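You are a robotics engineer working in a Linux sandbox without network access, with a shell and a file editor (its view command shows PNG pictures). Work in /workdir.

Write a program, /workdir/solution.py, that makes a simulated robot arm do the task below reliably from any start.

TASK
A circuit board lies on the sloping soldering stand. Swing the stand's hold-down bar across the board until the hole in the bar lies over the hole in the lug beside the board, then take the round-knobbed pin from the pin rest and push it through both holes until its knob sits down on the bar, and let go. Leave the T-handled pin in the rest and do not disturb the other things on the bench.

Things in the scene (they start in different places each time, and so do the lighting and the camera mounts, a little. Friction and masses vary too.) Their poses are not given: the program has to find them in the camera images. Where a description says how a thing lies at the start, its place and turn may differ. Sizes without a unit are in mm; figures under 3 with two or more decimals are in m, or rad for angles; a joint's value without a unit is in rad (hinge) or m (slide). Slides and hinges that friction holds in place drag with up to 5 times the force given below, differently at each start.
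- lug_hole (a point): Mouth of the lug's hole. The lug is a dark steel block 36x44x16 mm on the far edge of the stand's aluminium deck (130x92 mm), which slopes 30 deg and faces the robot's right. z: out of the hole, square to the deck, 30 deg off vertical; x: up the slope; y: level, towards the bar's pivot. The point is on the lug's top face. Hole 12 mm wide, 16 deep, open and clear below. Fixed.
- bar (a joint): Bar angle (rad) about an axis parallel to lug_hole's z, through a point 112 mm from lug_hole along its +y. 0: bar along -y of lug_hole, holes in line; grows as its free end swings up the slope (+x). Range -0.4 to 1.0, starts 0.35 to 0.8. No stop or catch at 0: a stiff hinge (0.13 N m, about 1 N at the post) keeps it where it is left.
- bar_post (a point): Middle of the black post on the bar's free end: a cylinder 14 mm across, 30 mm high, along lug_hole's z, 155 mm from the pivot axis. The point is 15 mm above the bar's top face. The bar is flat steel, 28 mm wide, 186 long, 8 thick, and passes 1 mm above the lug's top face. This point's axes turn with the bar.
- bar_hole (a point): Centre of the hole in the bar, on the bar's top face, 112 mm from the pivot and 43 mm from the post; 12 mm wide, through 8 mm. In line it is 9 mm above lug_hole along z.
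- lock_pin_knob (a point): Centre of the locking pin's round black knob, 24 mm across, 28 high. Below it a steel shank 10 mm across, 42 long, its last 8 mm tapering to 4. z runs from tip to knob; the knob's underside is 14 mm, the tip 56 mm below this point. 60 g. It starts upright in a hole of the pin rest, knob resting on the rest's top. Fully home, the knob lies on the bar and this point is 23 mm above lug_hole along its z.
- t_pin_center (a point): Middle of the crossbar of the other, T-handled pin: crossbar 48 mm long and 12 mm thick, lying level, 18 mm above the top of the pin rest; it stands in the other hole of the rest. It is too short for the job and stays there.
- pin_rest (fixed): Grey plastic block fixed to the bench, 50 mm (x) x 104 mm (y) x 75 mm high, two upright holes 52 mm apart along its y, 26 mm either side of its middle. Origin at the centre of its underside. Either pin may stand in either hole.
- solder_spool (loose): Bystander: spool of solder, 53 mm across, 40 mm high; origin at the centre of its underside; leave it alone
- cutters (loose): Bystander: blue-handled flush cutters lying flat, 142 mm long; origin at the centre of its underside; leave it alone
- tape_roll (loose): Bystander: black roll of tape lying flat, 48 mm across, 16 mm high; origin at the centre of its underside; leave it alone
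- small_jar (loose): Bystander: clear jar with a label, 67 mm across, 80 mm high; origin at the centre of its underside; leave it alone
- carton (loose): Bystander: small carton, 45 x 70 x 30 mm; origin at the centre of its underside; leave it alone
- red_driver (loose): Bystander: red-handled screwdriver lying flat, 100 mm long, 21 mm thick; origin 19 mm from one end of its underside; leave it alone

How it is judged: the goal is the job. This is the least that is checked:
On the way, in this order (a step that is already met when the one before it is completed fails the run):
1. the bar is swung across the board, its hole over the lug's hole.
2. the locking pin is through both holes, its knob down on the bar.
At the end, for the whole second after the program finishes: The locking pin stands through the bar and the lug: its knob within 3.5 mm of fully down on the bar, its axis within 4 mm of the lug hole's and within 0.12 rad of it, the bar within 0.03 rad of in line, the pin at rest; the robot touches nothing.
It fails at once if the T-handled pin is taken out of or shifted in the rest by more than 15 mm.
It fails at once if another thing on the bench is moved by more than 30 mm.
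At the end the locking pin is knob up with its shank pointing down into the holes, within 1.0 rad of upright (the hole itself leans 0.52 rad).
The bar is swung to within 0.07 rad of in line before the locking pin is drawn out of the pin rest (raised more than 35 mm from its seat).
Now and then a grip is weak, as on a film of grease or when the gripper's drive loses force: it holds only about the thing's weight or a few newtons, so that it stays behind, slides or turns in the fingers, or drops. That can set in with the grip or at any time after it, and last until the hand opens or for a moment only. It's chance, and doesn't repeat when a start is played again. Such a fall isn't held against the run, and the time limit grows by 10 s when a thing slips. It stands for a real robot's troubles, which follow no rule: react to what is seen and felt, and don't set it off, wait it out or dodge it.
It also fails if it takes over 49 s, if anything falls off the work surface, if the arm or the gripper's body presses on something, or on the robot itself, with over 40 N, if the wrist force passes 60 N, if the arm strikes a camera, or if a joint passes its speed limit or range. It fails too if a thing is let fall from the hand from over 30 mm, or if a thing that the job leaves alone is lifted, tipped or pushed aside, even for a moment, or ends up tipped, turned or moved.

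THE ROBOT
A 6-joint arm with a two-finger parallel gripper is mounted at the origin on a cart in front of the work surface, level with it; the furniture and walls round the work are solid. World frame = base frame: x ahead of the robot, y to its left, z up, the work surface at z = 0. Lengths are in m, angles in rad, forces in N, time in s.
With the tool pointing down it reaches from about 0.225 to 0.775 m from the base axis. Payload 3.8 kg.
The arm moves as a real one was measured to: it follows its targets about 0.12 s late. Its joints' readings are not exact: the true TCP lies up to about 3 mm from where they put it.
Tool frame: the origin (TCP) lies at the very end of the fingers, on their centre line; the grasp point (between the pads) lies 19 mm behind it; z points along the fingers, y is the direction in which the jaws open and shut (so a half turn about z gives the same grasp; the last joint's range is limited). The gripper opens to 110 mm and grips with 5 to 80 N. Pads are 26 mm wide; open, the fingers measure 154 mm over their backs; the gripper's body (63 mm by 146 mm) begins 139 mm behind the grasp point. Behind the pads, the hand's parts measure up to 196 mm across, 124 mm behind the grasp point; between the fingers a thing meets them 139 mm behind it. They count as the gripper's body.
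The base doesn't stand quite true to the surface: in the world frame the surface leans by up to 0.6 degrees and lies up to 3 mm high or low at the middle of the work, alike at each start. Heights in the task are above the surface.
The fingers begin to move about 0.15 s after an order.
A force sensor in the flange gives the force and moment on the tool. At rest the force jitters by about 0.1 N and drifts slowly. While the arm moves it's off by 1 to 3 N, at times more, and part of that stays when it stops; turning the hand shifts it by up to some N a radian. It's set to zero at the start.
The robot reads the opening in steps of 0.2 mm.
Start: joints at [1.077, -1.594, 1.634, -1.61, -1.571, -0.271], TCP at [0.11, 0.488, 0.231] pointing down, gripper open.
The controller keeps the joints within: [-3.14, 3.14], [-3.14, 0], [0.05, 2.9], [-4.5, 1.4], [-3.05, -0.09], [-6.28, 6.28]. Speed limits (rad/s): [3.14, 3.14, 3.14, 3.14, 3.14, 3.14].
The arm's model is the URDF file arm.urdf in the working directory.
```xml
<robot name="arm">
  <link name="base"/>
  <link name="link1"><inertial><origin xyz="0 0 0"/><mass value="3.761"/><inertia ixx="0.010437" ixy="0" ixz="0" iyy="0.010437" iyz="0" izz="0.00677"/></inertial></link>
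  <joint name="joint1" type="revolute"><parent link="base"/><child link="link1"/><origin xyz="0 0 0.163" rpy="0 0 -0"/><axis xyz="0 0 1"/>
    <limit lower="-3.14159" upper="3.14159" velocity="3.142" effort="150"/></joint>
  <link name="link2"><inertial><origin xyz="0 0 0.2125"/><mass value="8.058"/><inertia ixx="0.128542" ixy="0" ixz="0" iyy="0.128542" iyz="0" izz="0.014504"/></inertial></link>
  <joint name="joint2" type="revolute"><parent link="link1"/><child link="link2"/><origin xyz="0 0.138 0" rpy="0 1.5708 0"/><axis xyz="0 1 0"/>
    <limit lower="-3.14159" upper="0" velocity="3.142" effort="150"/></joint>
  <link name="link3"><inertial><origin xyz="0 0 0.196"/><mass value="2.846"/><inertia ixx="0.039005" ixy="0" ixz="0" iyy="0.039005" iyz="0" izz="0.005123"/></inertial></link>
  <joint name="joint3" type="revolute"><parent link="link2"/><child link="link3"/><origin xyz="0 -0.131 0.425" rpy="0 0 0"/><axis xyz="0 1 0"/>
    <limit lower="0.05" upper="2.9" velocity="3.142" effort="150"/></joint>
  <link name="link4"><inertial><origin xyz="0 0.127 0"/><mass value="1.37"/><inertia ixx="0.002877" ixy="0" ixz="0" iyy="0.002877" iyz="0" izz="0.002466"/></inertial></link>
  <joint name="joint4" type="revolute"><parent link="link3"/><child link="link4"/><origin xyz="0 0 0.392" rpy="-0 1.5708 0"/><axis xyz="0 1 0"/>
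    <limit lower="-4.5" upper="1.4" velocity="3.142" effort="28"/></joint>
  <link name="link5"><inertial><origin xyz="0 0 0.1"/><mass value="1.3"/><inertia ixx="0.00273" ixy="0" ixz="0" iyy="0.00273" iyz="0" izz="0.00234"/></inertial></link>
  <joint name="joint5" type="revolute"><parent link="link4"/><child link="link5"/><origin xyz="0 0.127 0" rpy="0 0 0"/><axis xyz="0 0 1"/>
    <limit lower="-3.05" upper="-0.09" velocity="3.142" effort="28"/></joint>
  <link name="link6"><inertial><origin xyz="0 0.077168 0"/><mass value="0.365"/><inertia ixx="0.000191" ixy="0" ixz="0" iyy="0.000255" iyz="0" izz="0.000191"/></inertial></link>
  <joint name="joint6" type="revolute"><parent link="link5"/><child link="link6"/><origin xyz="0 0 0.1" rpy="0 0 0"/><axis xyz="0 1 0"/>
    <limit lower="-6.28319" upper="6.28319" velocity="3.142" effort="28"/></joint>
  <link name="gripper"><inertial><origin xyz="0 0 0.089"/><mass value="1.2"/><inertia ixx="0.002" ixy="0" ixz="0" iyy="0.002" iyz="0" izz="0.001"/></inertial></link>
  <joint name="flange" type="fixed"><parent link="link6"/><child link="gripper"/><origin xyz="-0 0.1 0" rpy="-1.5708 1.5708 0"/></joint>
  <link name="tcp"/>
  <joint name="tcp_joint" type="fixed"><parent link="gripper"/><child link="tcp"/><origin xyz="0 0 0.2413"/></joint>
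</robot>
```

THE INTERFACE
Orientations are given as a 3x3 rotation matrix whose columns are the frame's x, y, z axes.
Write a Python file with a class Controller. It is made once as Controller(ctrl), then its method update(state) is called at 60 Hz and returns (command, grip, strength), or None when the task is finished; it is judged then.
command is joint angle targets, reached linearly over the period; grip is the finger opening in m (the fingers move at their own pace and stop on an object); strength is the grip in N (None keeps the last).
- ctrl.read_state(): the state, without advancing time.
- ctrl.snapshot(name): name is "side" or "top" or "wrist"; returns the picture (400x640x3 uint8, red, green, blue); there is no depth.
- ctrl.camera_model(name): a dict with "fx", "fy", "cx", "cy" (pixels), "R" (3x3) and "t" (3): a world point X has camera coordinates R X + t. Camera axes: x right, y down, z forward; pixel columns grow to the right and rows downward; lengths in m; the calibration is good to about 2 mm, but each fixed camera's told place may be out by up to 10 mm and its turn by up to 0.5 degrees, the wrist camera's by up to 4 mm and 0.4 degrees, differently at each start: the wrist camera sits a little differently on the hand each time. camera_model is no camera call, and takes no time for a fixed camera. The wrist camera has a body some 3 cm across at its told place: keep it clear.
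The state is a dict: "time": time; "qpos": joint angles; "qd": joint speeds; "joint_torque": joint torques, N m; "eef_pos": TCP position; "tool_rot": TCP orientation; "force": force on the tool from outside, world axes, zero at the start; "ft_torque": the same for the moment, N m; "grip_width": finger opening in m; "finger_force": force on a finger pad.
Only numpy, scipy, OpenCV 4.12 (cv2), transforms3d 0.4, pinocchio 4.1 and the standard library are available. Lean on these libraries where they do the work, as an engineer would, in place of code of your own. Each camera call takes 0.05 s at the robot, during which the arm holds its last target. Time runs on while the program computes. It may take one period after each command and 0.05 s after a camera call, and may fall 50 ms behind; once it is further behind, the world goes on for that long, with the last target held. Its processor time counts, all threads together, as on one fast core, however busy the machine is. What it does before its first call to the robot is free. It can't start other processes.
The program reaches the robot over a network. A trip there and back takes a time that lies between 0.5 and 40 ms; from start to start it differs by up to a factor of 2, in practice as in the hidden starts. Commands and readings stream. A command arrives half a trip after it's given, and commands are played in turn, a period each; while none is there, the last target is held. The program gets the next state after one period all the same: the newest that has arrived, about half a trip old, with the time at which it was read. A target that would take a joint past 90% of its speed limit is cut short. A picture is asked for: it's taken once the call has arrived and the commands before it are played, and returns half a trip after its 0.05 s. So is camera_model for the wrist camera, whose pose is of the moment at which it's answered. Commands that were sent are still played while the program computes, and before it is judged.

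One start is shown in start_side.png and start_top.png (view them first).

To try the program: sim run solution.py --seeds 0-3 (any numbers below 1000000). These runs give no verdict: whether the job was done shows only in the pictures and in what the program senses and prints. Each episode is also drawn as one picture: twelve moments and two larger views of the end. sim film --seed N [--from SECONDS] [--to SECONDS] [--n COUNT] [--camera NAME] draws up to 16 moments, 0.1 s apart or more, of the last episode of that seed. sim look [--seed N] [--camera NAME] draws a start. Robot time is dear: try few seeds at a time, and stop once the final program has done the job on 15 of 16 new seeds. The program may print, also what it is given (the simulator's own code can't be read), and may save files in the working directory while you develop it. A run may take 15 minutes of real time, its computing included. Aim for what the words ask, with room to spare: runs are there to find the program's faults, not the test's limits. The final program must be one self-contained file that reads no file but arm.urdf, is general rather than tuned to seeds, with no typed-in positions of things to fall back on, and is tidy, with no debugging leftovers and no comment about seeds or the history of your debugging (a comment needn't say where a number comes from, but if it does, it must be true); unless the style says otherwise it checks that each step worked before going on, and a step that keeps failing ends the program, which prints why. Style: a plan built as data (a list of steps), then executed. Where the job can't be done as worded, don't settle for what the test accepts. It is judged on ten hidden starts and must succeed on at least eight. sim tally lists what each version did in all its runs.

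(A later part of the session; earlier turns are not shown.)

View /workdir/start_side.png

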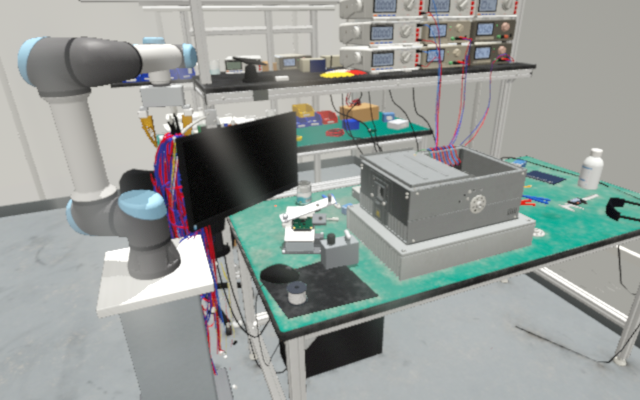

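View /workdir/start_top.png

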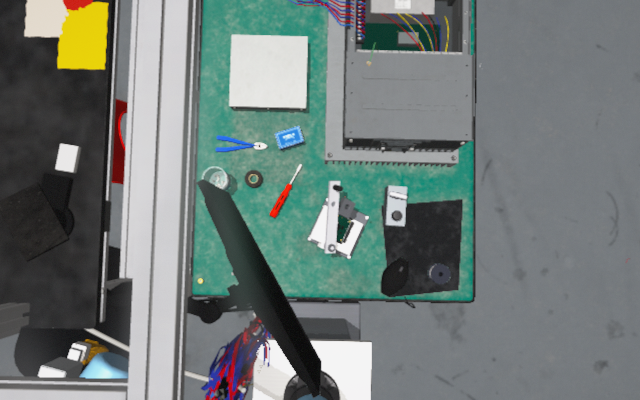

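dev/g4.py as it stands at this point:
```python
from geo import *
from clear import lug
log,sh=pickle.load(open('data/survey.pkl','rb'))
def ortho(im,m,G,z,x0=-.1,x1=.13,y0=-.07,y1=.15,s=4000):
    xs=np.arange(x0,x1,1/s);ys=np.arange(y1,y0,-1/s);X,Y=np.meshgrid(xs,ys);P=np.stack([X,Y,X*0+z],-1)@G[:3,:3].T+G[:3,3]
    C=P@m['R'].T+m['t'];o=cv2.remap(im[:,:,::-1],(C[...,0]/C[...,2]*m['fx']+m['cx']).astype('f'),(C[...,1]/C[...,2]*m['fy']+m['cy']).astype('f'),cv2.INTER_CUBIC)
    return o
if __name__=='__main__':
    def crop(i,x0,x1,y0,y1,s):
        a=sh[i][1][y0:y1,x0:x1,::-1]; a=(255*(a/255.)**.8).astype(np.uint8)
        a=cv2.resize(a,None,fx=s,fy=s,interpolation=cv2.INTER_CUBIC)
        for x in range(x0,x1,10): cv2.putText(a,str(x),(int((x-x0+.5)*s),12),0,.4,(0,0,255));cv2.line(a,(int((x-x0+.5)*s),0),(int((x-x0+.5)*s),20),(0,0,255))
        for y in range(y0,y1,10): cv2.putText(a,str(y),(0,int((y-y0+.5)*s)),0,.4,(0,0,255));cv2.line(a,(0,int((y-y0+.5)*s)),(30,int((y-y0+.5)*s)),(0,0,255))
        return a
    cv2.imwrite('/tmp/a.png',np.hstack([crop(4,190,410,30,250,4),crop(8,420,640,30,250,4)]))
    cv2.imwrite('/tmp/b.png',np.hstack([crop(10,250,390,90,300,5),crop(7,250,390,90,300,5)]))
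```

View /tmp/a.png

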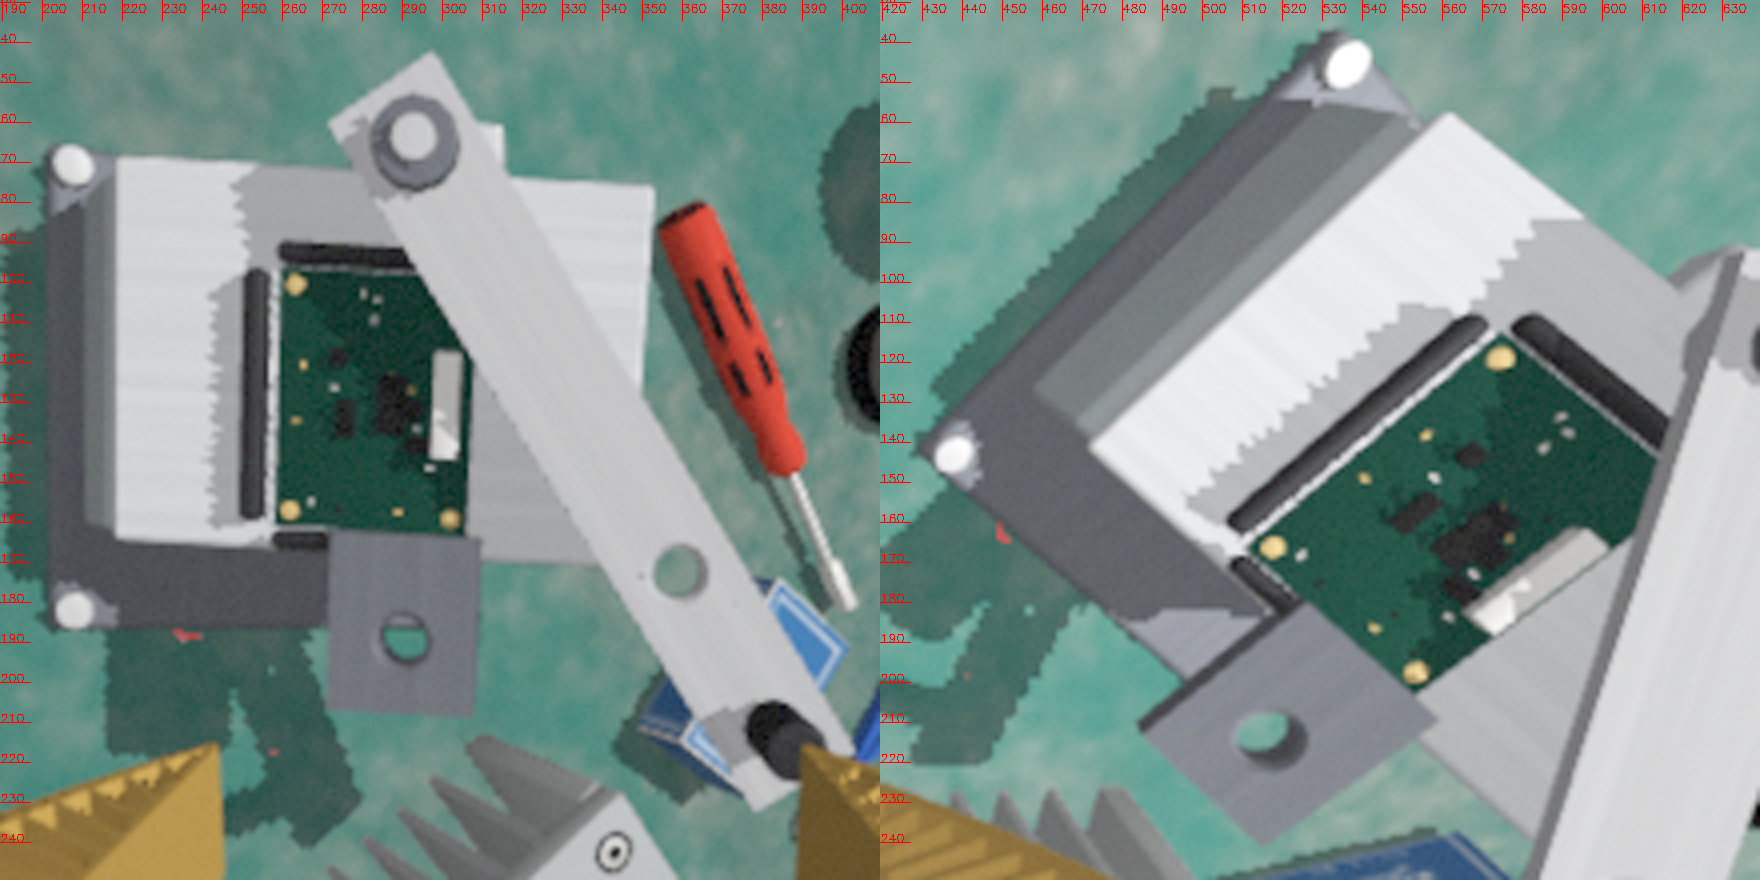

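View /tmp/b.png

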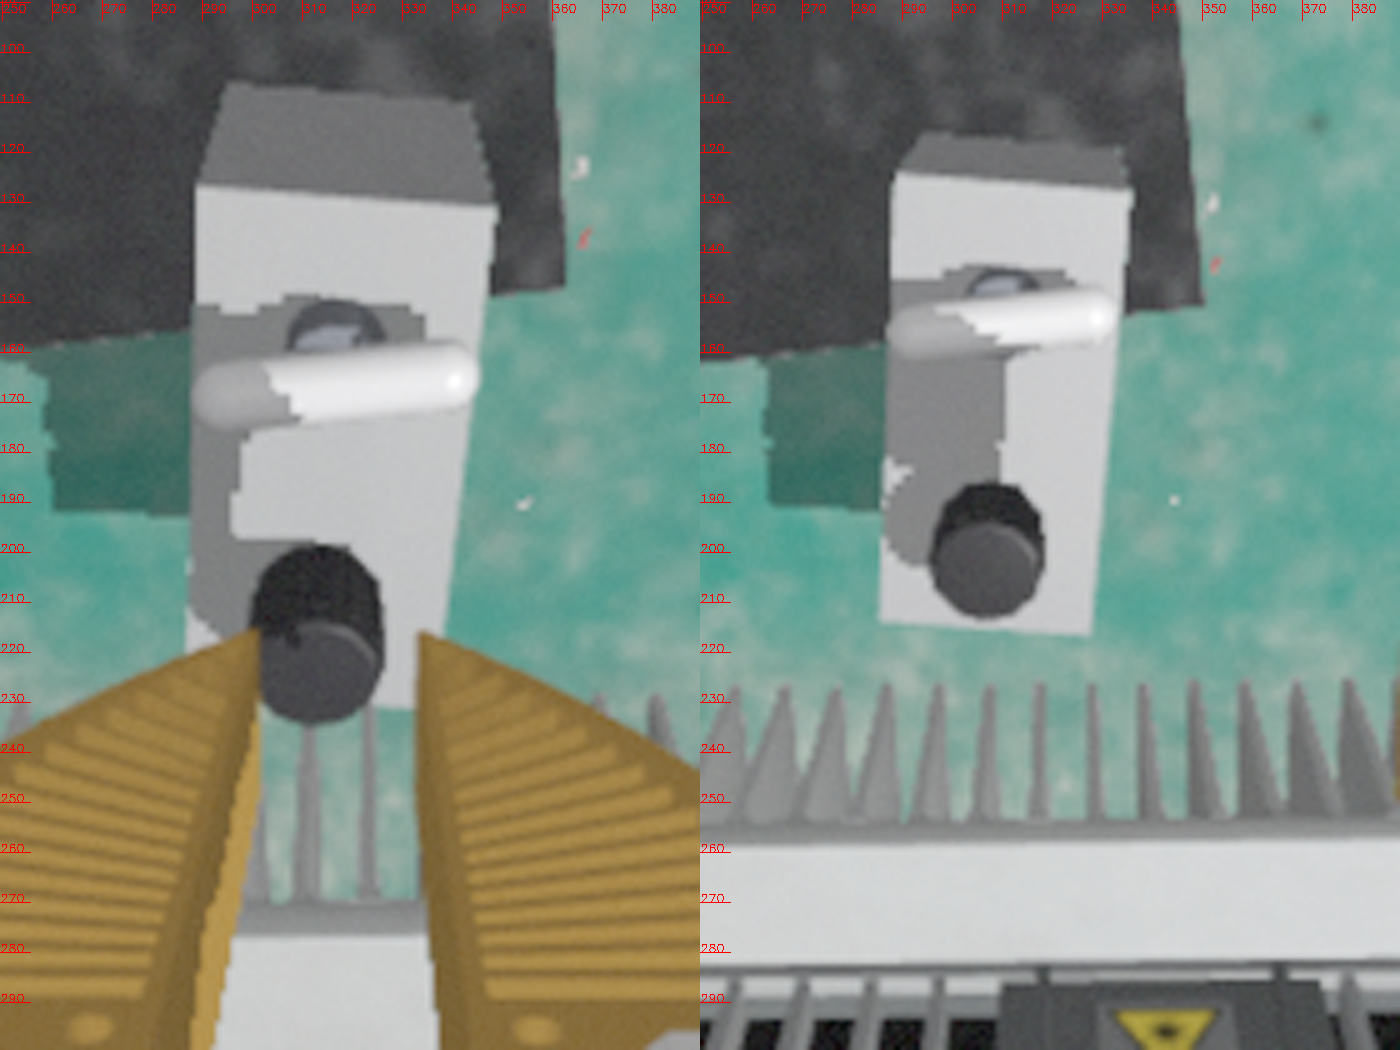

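```bash
cd /workdir/dev; cat > g5.py <<'E'
from g4 import *
from scipy.optimize import least_squares
A,B=sh[4][2],sh[8][2]
a=lambda x,y:(190+(x+.5)/4-.5,30+(y+.5)/4-.5); b=lambda x,y:(420+(x-880+.5)/4-.5,30+(y+.5)/4-.5)
pts={'deck near low':((118,156),(1450,112)),'deck far low':((116,539),(1090,447)),'lug nl':((329,532),(1305,603)),'lug nh':((481,539),(1438,719)),'lug fl':((327,711),(1142,731)),'lug fh':((473,717),(1264,845)),'hole':((405,639),(1272,739)),'pcb nl':((281,267),(1501,334)),'pcb fl':((276,525),(1250,545)),'bolt n':((73,164),(1349,62)),'bolt f':((75,609),(953,454))}
P={k:tri([(A,*a(*u)),(B,*b(*v))]) for k,(u,v) in pts.items()}
d=P['deck far low'][0]-P['deck near low'][0];br=np.arctan2(d[1],d[0]);print(br,P['hole'])
G=lug(P['hole'][0],br)
for k,(X,e) in P.items():print(k,G[:3,:3].T@(X-G[:3,3])*1000,X[2].round(4),round(e[0]*1000,2))
def onp(px,z):
    o,r=ray(A,*a(*px));o=G[:3,:3].T@(o-G[:3,3]);r=G[:3,:3].T@r;return (o+r*(z-o[2])/r[2])*1000
for n,px,z in(('deck near hi',(654,186),-.016),('bar c1',(328,124),.009),('bar c2',(433,52),.009),('bar c3',(757,810),.009),('barhole',(680,571),.009),('washer',(415,143),.009),('washer r',(459,143),.009),('pcb fh',(467,533),-.012),('post base',(772,727),.009)):print(n,onp(px,z))
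cv2.imwrite('/tmp/a.png',np.hstack([ortho(sh[i][1],sh[i][2],G,z,s=3500) for i,z in((5,-.016),(6,-.016))]))
E
python3 g5.py; cd ..;  for s in $(seq 0 39); do p=$(sim look --seed $s --camera wrist | awk '{print $2}'); mv $p dev/looks/wrist_$s.png; done; python3 -c "
import cv2,numpy as np
ims=[cv2.imread(f'dev/looks/wrist_{i}.png') for i in range(40)]
for a in ims:
    a=a.astype(int);y=(a[...,2]-a[...,0]>40)&(a[...,1]-a[...,0]>25);y[:190]=0
    l=np.argwhere(y[:,:300]);r=np.argwhere(y[:,385:])
    print(l[:,0].min(),l[:,1].max(),r[:,0].min(),r[:,1].min()+385,l[:,0].max(),r[:,0].max(),end=' | ')
cv2.imwrite('/tmp/b.png',np.vstack([cv2.resize(a[190:400],None,fx=2.5,fy=2.5,interpolation=cv2.INTER_CUBIC) for a in (ims[3],ims[20])]))
"
```

View /tmp/a.png

View /tmp/b.png

```text
-0.6584972343172059 (array([ 0.556, -0.048,  0.1  ]), [np.float64(0.001717454158462483), np.float64(0.0017174541584624684)])
deck near low [-74.848 109.923 -12.212] 0.0516 1.93
deck far low [-74.289  19.198 -11.243] 0.0527 1.96
lug nl [-19.191  24.777   1.556] 0.0913 1.69
lug nh [17.098 25.334 -0.338] 0.1078 1.68
lug fl [-18.52  -18.463  -0.14 ] 0.0902 2.38
lug fh [ 17.571 -17.889   0.621] 0.1089 2.0
hole [0. 0. 0.] 0.0996 1.72
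pcb nl [-34.772  86.461  -9.835] 0.0736 1.67
pcb fl [-34.1    25.78   -8.579] 0.0751 2.39
bolt n [-97.1   114.542 -43.509] 0.0133 2.25
bolt f [-96.148  -3.543 -43.565] 0.0138 1.67
deck near hi [ 53.826 110.278 -16.   ]
bar c1 [-21.139 112.84    9.   ]
bar c2 [  1.211 129.091   9.   ]
bar c3 [ 88.314 -36.705   9.   ]
barhole [64.747 19.726  9.   ]
washer [ -1.801 110.125   9.   ]
washer r [  7.906 110.749   9.   ]
pcb fh [ 13.533  24.355 -12.   ]
post base [ 89.923 -16.034   9.   ]
217 244 216 390 348 346 | 216 239 215 386 344 343 | 216 244 216 390 344 345 | 214 242 213 389 340 339 | 211 244 211 388 324 322 | 208 245 208 390 320 321 | 215 243 214 391 346 344 | 214 242 214 388 338 337 | 214 241 215 388 341 343 | 213 245 213 392 340 341 | 215 240 215 385 339 338 | 216 246 216 391 342 343 | 212 241 212 389 339 338 | 213 246 213 393 342 343 | 215 244 215 390 345 344 | 214 237 214 385 340 339 | 217 242 217 389 349 350 | 211 241 211 389 334 336 | 217 243 217 390 353 354 | 213 240 214 386 340 341 | 214 242 214 389 339 338 | 212 243 212 390 334 335 | 214 244 214 389 338 337 | 215 243 215 391 348 349 | 209 239 208 385 321 320 | 215 239 214 385 345 343 | 217 241 218 388 349 350 | 212 247 212 392 331 331 | 210 241 209 387 326 326 | 217 243 216 390 352 350 | 215 243 214 388 341 340 | 210 247 210 394 327 330 | 213 241 214 388 339 340 | 208 243 207 389 320 321 | 216 242 216 387 346 347 | 215 245 215 389 337 336 | 211 245 211 390 331 330 | 213 243 213 387 333 334 | 216 244 216 390 346 347 | 212 245 210 391 330 329 |
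```

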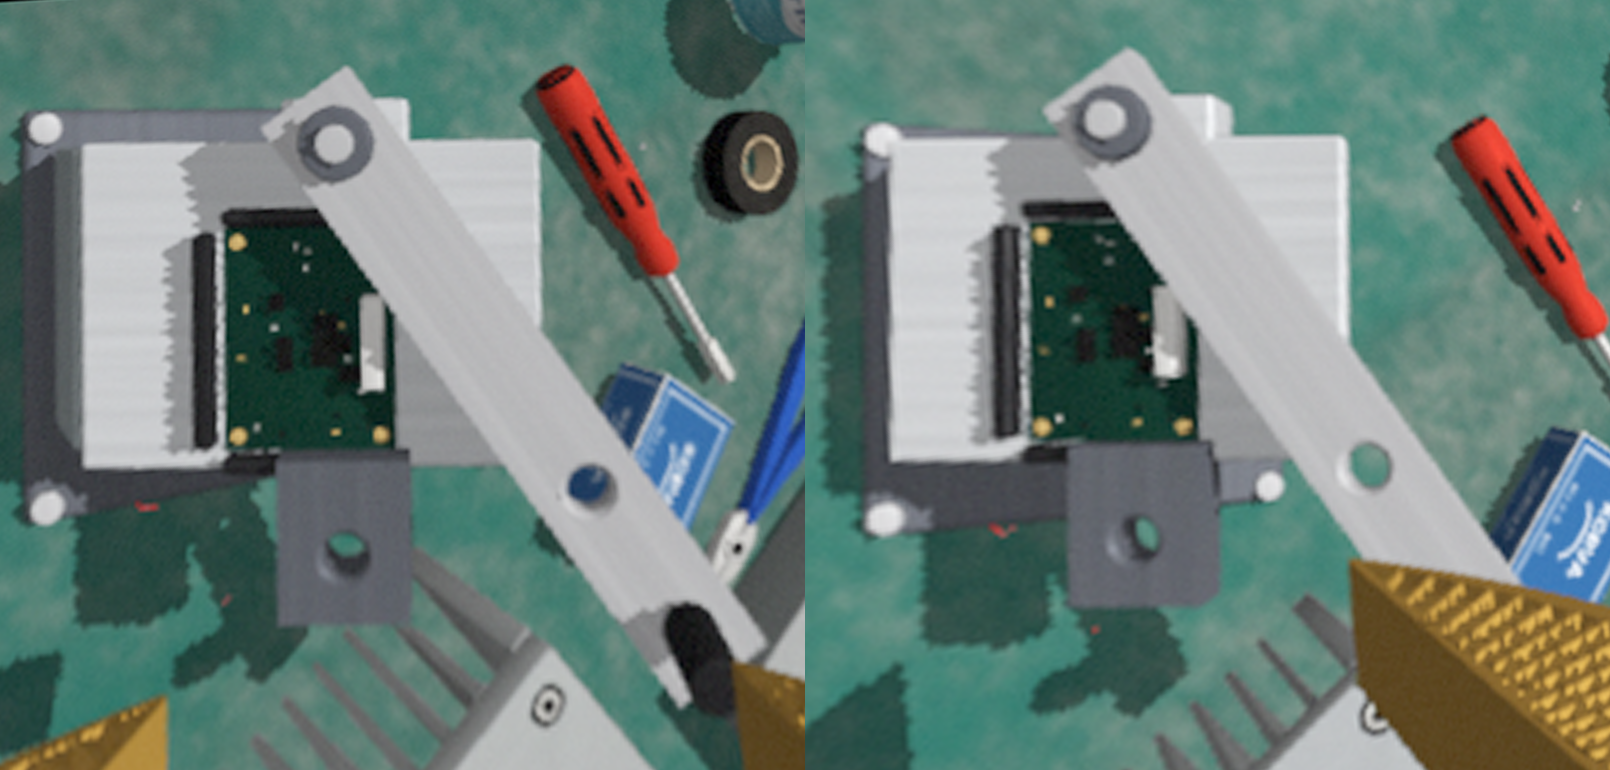

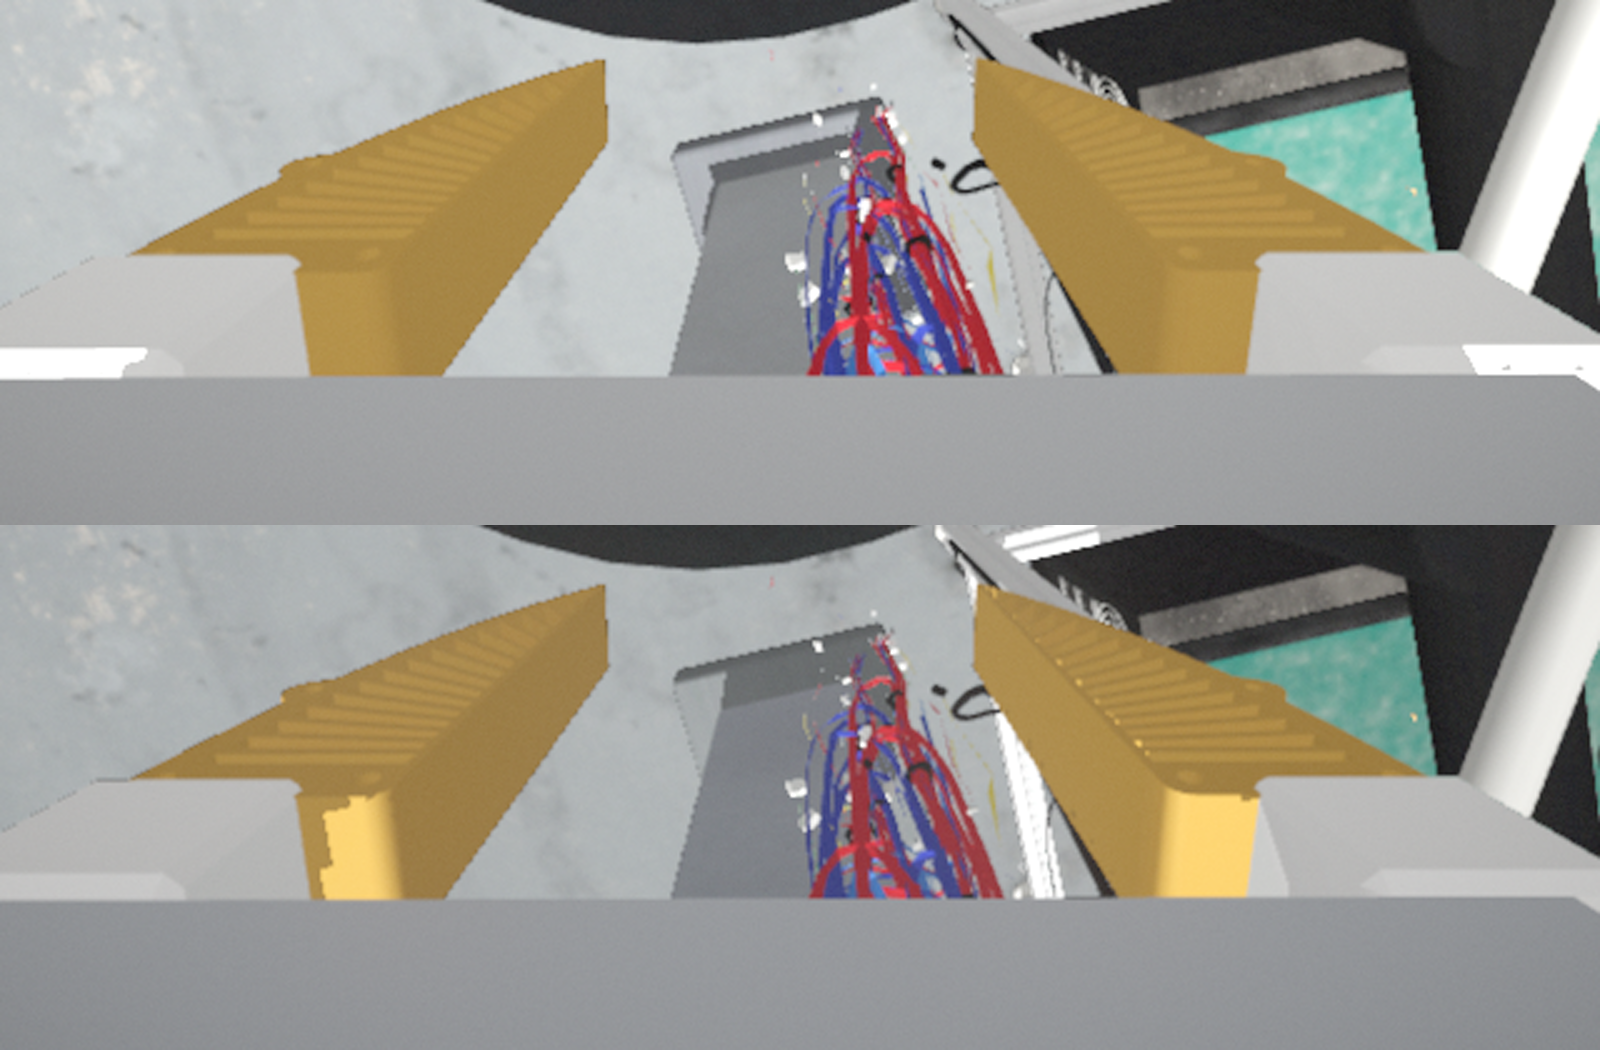

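```bash
cd /workdir/dev; cat > v1.py <<'E'
from dataclasses import dataclass
import cv2
import numpy as np
from scipy.optimize import least_squares
from scipy.spatial.transform import Rotation

cv2.setNumThreads(1)
MM = 1e-3

def frame(xyz=(0, 0, 0), turn=(0, 0, 0)):
    """A 4x4 transform from a shift and a rotation vector."""
    T = np.eye(4)
    T[:3, :3] = cv2.Rodrigues(np.array(turn, float))[0]
    T[:3, 3] = xyz
    return T

def place(T, points):
    return np.asarray(points) @ T[:3, :3].T + T[:3, 3]

@dataclass
class Solid:
    """A prism along z: samples of its top rim, with the outward normal of the wall under each."""
    rim: np.ndarray
    normal: np.ndarray
    depth: float
    corners: np.ndarray
    shade: tuple = None
    edges: str = "top"

def box(x, y, z, **looks):
    outline = np.array([(x[i], y[j], z[1]) for i, j in ((0, 0), (1, 0), (1, 1), (0, 1))]) * MM
    rim, normal = [], []
    for a, b in zip(outline, np.roll(outline, -1, 0)):
        length = np.linalg.norm(b - a)
        along = np.arange(3 * MM, length - 2.9 * MM, 3 * MM) / length
        rim += [a + s * (b - a) for s in along]
        normal += [np.cross(b - a, (0, 0, 1)) / length] * len(along)
    depth = (z[1] - z[0]) * MM
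    return Solid(np.array(rim), np.array(normal), depth, np.vstack([outline, outline - (0, 0, depth)]), **looks)

def cylinder(diameter, z, y=0, hole=False, **looks):
    angle = np.linspace(0, 2 * np.pi, max(24, 2 * int(diameter)), endpoint=False)
    radial = np.c_[np.cos(angle), np.sin(angle), 0 * angle]
    rim = (radial * diameter / 2 + (0, y, z[1])) * MM
    depth = (z[1] - z[0]) * MM
    corners = np.empty((0, 3)) if hole else np.vstack([rim, rim - (0, 0, depth)])
    return Solid(rim, -radial if hole else radial, depth, corners, **looks)

class View:
    def __init__(self, image, model, camera):
        self.image = image
        self.focal = np.array([model["fx"], model["fy"]])
        self.centre = np.array([model["cx"], model["cy"]])
        self.camera = camera
        self.to_camera = np.linalg.inv(camera)
    def project(self, points):
        c = place(self.to_camera, points)
        return c[:, :2] / c[:, 2:] * self.focal + self.centre

def cam_of(m):
    T=np.eye(4);T[:3,:3]=m['R'].T;T[:3,3]=-m['R'].T@m['t'];return T

def find_edges(image, pixels, normals, reach):
    """Distance along each normal to the best colour edge within reach, and that edge's strength."""
    steps = np.arange(-reach - 1.5, reach + 1.6, 0.5)
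    line = pixels[:, None] + steps[:, None] * normals[:, None]
    along = normals[:, None, ::-1] * (1, -1)
    profile = sum(cv2.remap(image, (line + s * along).astype(np.float32), None, cv2.INTER_LINEAR) for s in (-1, 0, 1)) / 3
    slope = np.linalg.norm(profile[:, 3:] - profile[:, :-3], axis=2)
    at = steps[:-3] + 0.75
    before, here, after = slope[:, :-2], slope[:, 1:-1], slope[:, 2:]
    score = np.sqrt(here) * ((here >= before) & (here > after)) * np.exp(-0.5 * (at[1:-1] / reach) ** 2)
    best = score.argmax(1)
    before, here, after = (a[np.arange(len(best)), best] for a in (before, here, after))
    shift = 0.25 * (before - after) / np.minimum(before - 2 * here + after, -1e-6)
    return at[1:-1][best] + shift, here * (score.max(1) > 0)

def visible_edges(view, parts, screen):
    """For each part (back to front): local edge points that show, their pixels and picture normals."""
    covered = screen.copy()
    found = []
    for solid, T in reversed(parts):
        lower = solid.rim - (0, 0, solid.depth)
        top = view.project(place(T, solid.rim))
        tangent = view.project(place(T, solid.rim + 1e-4 * np.cross((0, 0, 1), solid.normal))) - top
        normal = tangent[:, ::-1] * (-1, 1) / np.linalg.norm(tangent, axis=1, keepdims=True)
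        bottom = view.project(place(T, lower))
        eye = place(np.linalg.inv(T), view.camera[:3, 3])
        wall_shows = ((eye - solid.rim) * solid.normal).sum(1) > 0
        wall = np.abs(((bottom - top) * normal).sum(1)) * wall_shows
        if solid.edges == "outline":
            points, pixels = np.where(wall_shows[:, None], lower, solid.rim), np.where(wall_shows[:, None], bottom, top)
            keep = np.ones(len(points), bool)
        else:
            points, pixels = solid.rim, top
            keep = ((wall < 0.7) | (wall > 4)) & (solid.edges == "top")
        u, v = np.clip(np.round(pixels), 0, np.array(covered.shape[::-1]) - 1).astype(int).T
        keep &= covered[v, u] == 0
        found.append((points[keep], pixels[keep], normal[keep]))
        if len(solid.corners):
            hull = cv2.convexHull(np.round(view.project(place(T, solid.corners))).astype(np.int32))
            cv2.fillConvexPoly(covered, hull, 1)
            cv2.polylines(covered, [hull], True, 1, 4)
    return found[::-1]

def lug_frame(p):
    return frame(p[:3], (p[4], p[5], 0)) @ frame(turn=(0, 0, p[3] + np.pi / 2)) @ frame(turn=(0, -np.pi / 6, 0))
E
cat > dims.py <<'E'
from v1 import *
import pickle
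np.set_printoptions(precision=4,suppress=True,linewidth=170)
log,sh=pickle.load(open('data/survey.pkl','rb'))
def tcp(st):
    T=np.eye(4);T[:3,:3]=st['tool_rot'];T[:3,3]=st['eef_pos'];return T
MOUNT=np.linalg.inv(tcp(sh[3][3]))@cam_of(sh[3][2])
# params: stand 7, mount 6, dims
D0=np.array([-75,55,20,112,-13, -35,13,25,87,-10, -18,18,-18,26, 15,-171, 20,11, 0.])
def parts(p):
    d=p[13:];G=lug_frame(p);B=G@frame((0,.112,0),(0,0,p[6]))
    return [(box(d[0:2],d[2:4],(d[4]-8,d[4])),G),(box(d[5:7],d[7:9],(d[9]-2,d[9])),G),(box(d[10:12],d[12:14],(-16,0)),G),(cylinder(12,(-16,0),hole=True),G),
      (box((-14,14),(d[15],d[14]),(1,9)),B),(cylinder(12,(1,9),-112,hole=True),B),(cylinder(d[16],(9,d[17])),B),(cylinder(14,(9,39),-155,edges='outline'),B)]
p0=np.r_[.556,-.048,.1,-.658,0,0,.61,np.zeros(6),D0];p=p0.copy()
sig=np.r_[[.01]*3,.1,.01,.01,.1,[.003]*3,[.005]*3,[3]*18,.01]
IDS=[3,4,5,6,7,8]
def view(i,p):
    m=dict(sh[i][2]);m['fx']*=1+p[-1];m['fy']*=1+p[-1]
    return View(None,m,tcp(sh[i][3])@MOUNT@frame(p[7:10],p[10:13]))
def screen(im):
    a=im.astype(int);y=((a[...,0]-a[...,2]>30)&(a[...,1]-a[...,2]>20)).astype(np.uint8);y[:205]=0;y[290:]=1;y[:,-3:]=1
    return cv2.dilate(y,np.ones((7,7)))
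for reach in(6,4,3,2,1.5,1.5):
    obs=[];pp=parts(p)
    for i in IDS:
        im=sh[i][1].astype('f')
        for k,(pt,px,n) in enumerate(visible_edges(view(i,p),pp,screen(sh[i][1]))):
            if not len(pt):continue
            off,s=find_edges(im,px,n,reach);ok=s>8
            so=pp[k][0];low=np.abs(pt[:,2]-so.rim[0,2])>1e-6
            c=so.corners if len(so.corners) else so.rim;lo,hi=c.min(0),c.max(0)
            obs.append((i,k,((pt-lo)/np.maximum(hi-lo,1e-9))[ok],(px+off[:,None]*n)[ok],n[ok]))
    def res(p,split=False):
        pp=parts(p);V={i:view(i,p) for i in IDS};r=[]
        for i,k,f,t,n in obs:
            so=pp[k][0];c=so.corners if len(so.corners) else so.rim;lo,hi=c.min(0),c.max(0)
            r.append(((V[i].project(place(pp[k][1],lo+f*(hi-lo)))-t)*n).sum(1))
        return r if split else np.r_[np.concatenate(r)/.3,(p-p0)/sig]
    p=least_squares(res,p,loss='cauchy' if reach<3 else 'soft_l1',x_scale=sig).x
    print(reach,p[:7],p[7:13],'\n',p[13:].round(3),np.median(np.abs(res(p)))*.3)
out=[]
for i in IDS:
    s=5;im=cv2.resize(sh[i][1][:,:,::-1],None,fx=s,fy=s,interpolation=cv2.INTER_CUBIC);E=visible_edges(view(i,p),parts(p),screen(sh[i][1]))
    for pt,px,n in E:
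        for u in px:cv2.circle(im,tuple(np.round((u+.5)*s-.5).astype(int)),2,(0,0,255),-1)
    c=view(i,p).project(place(lug_frame(p),[(.01,.04,0)]))[0];x=int(np.clip(c[0]-100,0,440));y=int(np.clip(c[1]-100,0,200))
    out.append(im[y*s:(y+200)*s,x*s:(x+200)*s])
cv2.imwrite('/tmp/a.png',cv2.resize(np.vstack([np.hstack(out[:3]),np.hstack(out[3:])]),None,fx=.65,fy=.65,interpolation=cv2.INTER_AREA))
E
time python3 dims.py
```

View /tmp/a.png

```text
6 [ 0.558  -0.0468  0.099  -0.6749  0.0069 -0.0164  0.6153] [ 0.0028  0.0001  0.0014  0.0042 -0.003   0.0204] 
 [ -74.325   54.642   20.878  111.788  -11.086  -34.061   13.299   26.952   89.493  -10.132  -18.643   18.045  -17.805   26.48    15.209 -170.718   19.01    11.97
    0.003] 0.2652805911522623
4 [ 0.5579 -0.047   0.0985 -0.6734  0.0071 -0.012   0.6185] [ 0.0026 -0.0006  0.0016  0.0027 -0.0029  0.0212] 
 [ -74.045   55.067   20.786  111.834  -11.624  -33.694   13.626   27.321   89.398  -10.394  -18.351   18.176  -17.787   26.308   15.073 -170.886   19.749   11.956
    0.002] 0.21844614761424758
3 [ 0.5576 -0.0471  0.0986 -0.673   0.0061 -0.0114  0.6188] [ 0.0025 -0.0007  0.0014  0.0029 -0.003   0.0208] 
 [ -74.048   55.132   20.742  111.92   -11.777  -33.675   13.694   27.504   89.354  -10.453  -18.292   18.084  -17.765   26.242   15.104 -170.892   19.804   12.284
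    0.002] 0.200017942468031
2 [ 0.5576 -0.0475  0.0989 -0.6744  0.0013 -0.0096  0.6196] [ 0.0027 -0.0004  0.0015  0.0032 -0.0036  0.0204] 
 [ -73.824   55.325   20.706  112.004  -12.162  -33.489   13.868   27.312   89.399  -10.705  -18.02    18.11   -17.643   26.292   15.058 -170.874   19.751   12.322
    0.002] 0.1762721359805741
1.5 [ 0.5577 -0.0475  0.0989 -0.6746  0.0011 -0.0096  0.6196] [ 0.0028 -0.0003  0.0016  0.0032 -0.0036  0.0205] 
 [ -73.801   55.322   20.729  112.013  -12.163  -33.477   13.884   27.218   89.414  -10.712  -18.013   18.061  -17.601   26.315   15.051 -170.886   19.746   12.341
    0.002] 0.17706233097567822
1.5 [ 0.5577 -0.0475  0.0989 -0.6746  0.0014 -0.0098  0.6196] [ 0.0027 -0.0003  0.0016  0.0031 -0.0036  0.0205] 
 [ -73.808   55.313   20.73   112.011  -12.141  -33.481   13.881   27.231   89.412  -10.685  -18.02    18.052  -17.6     26.314   15.057 -170.883   19.743   12.349
    0.002] 0.17692880458451157

real	0m10.534s
user	0m30.237s
sys	0m0.740s
```

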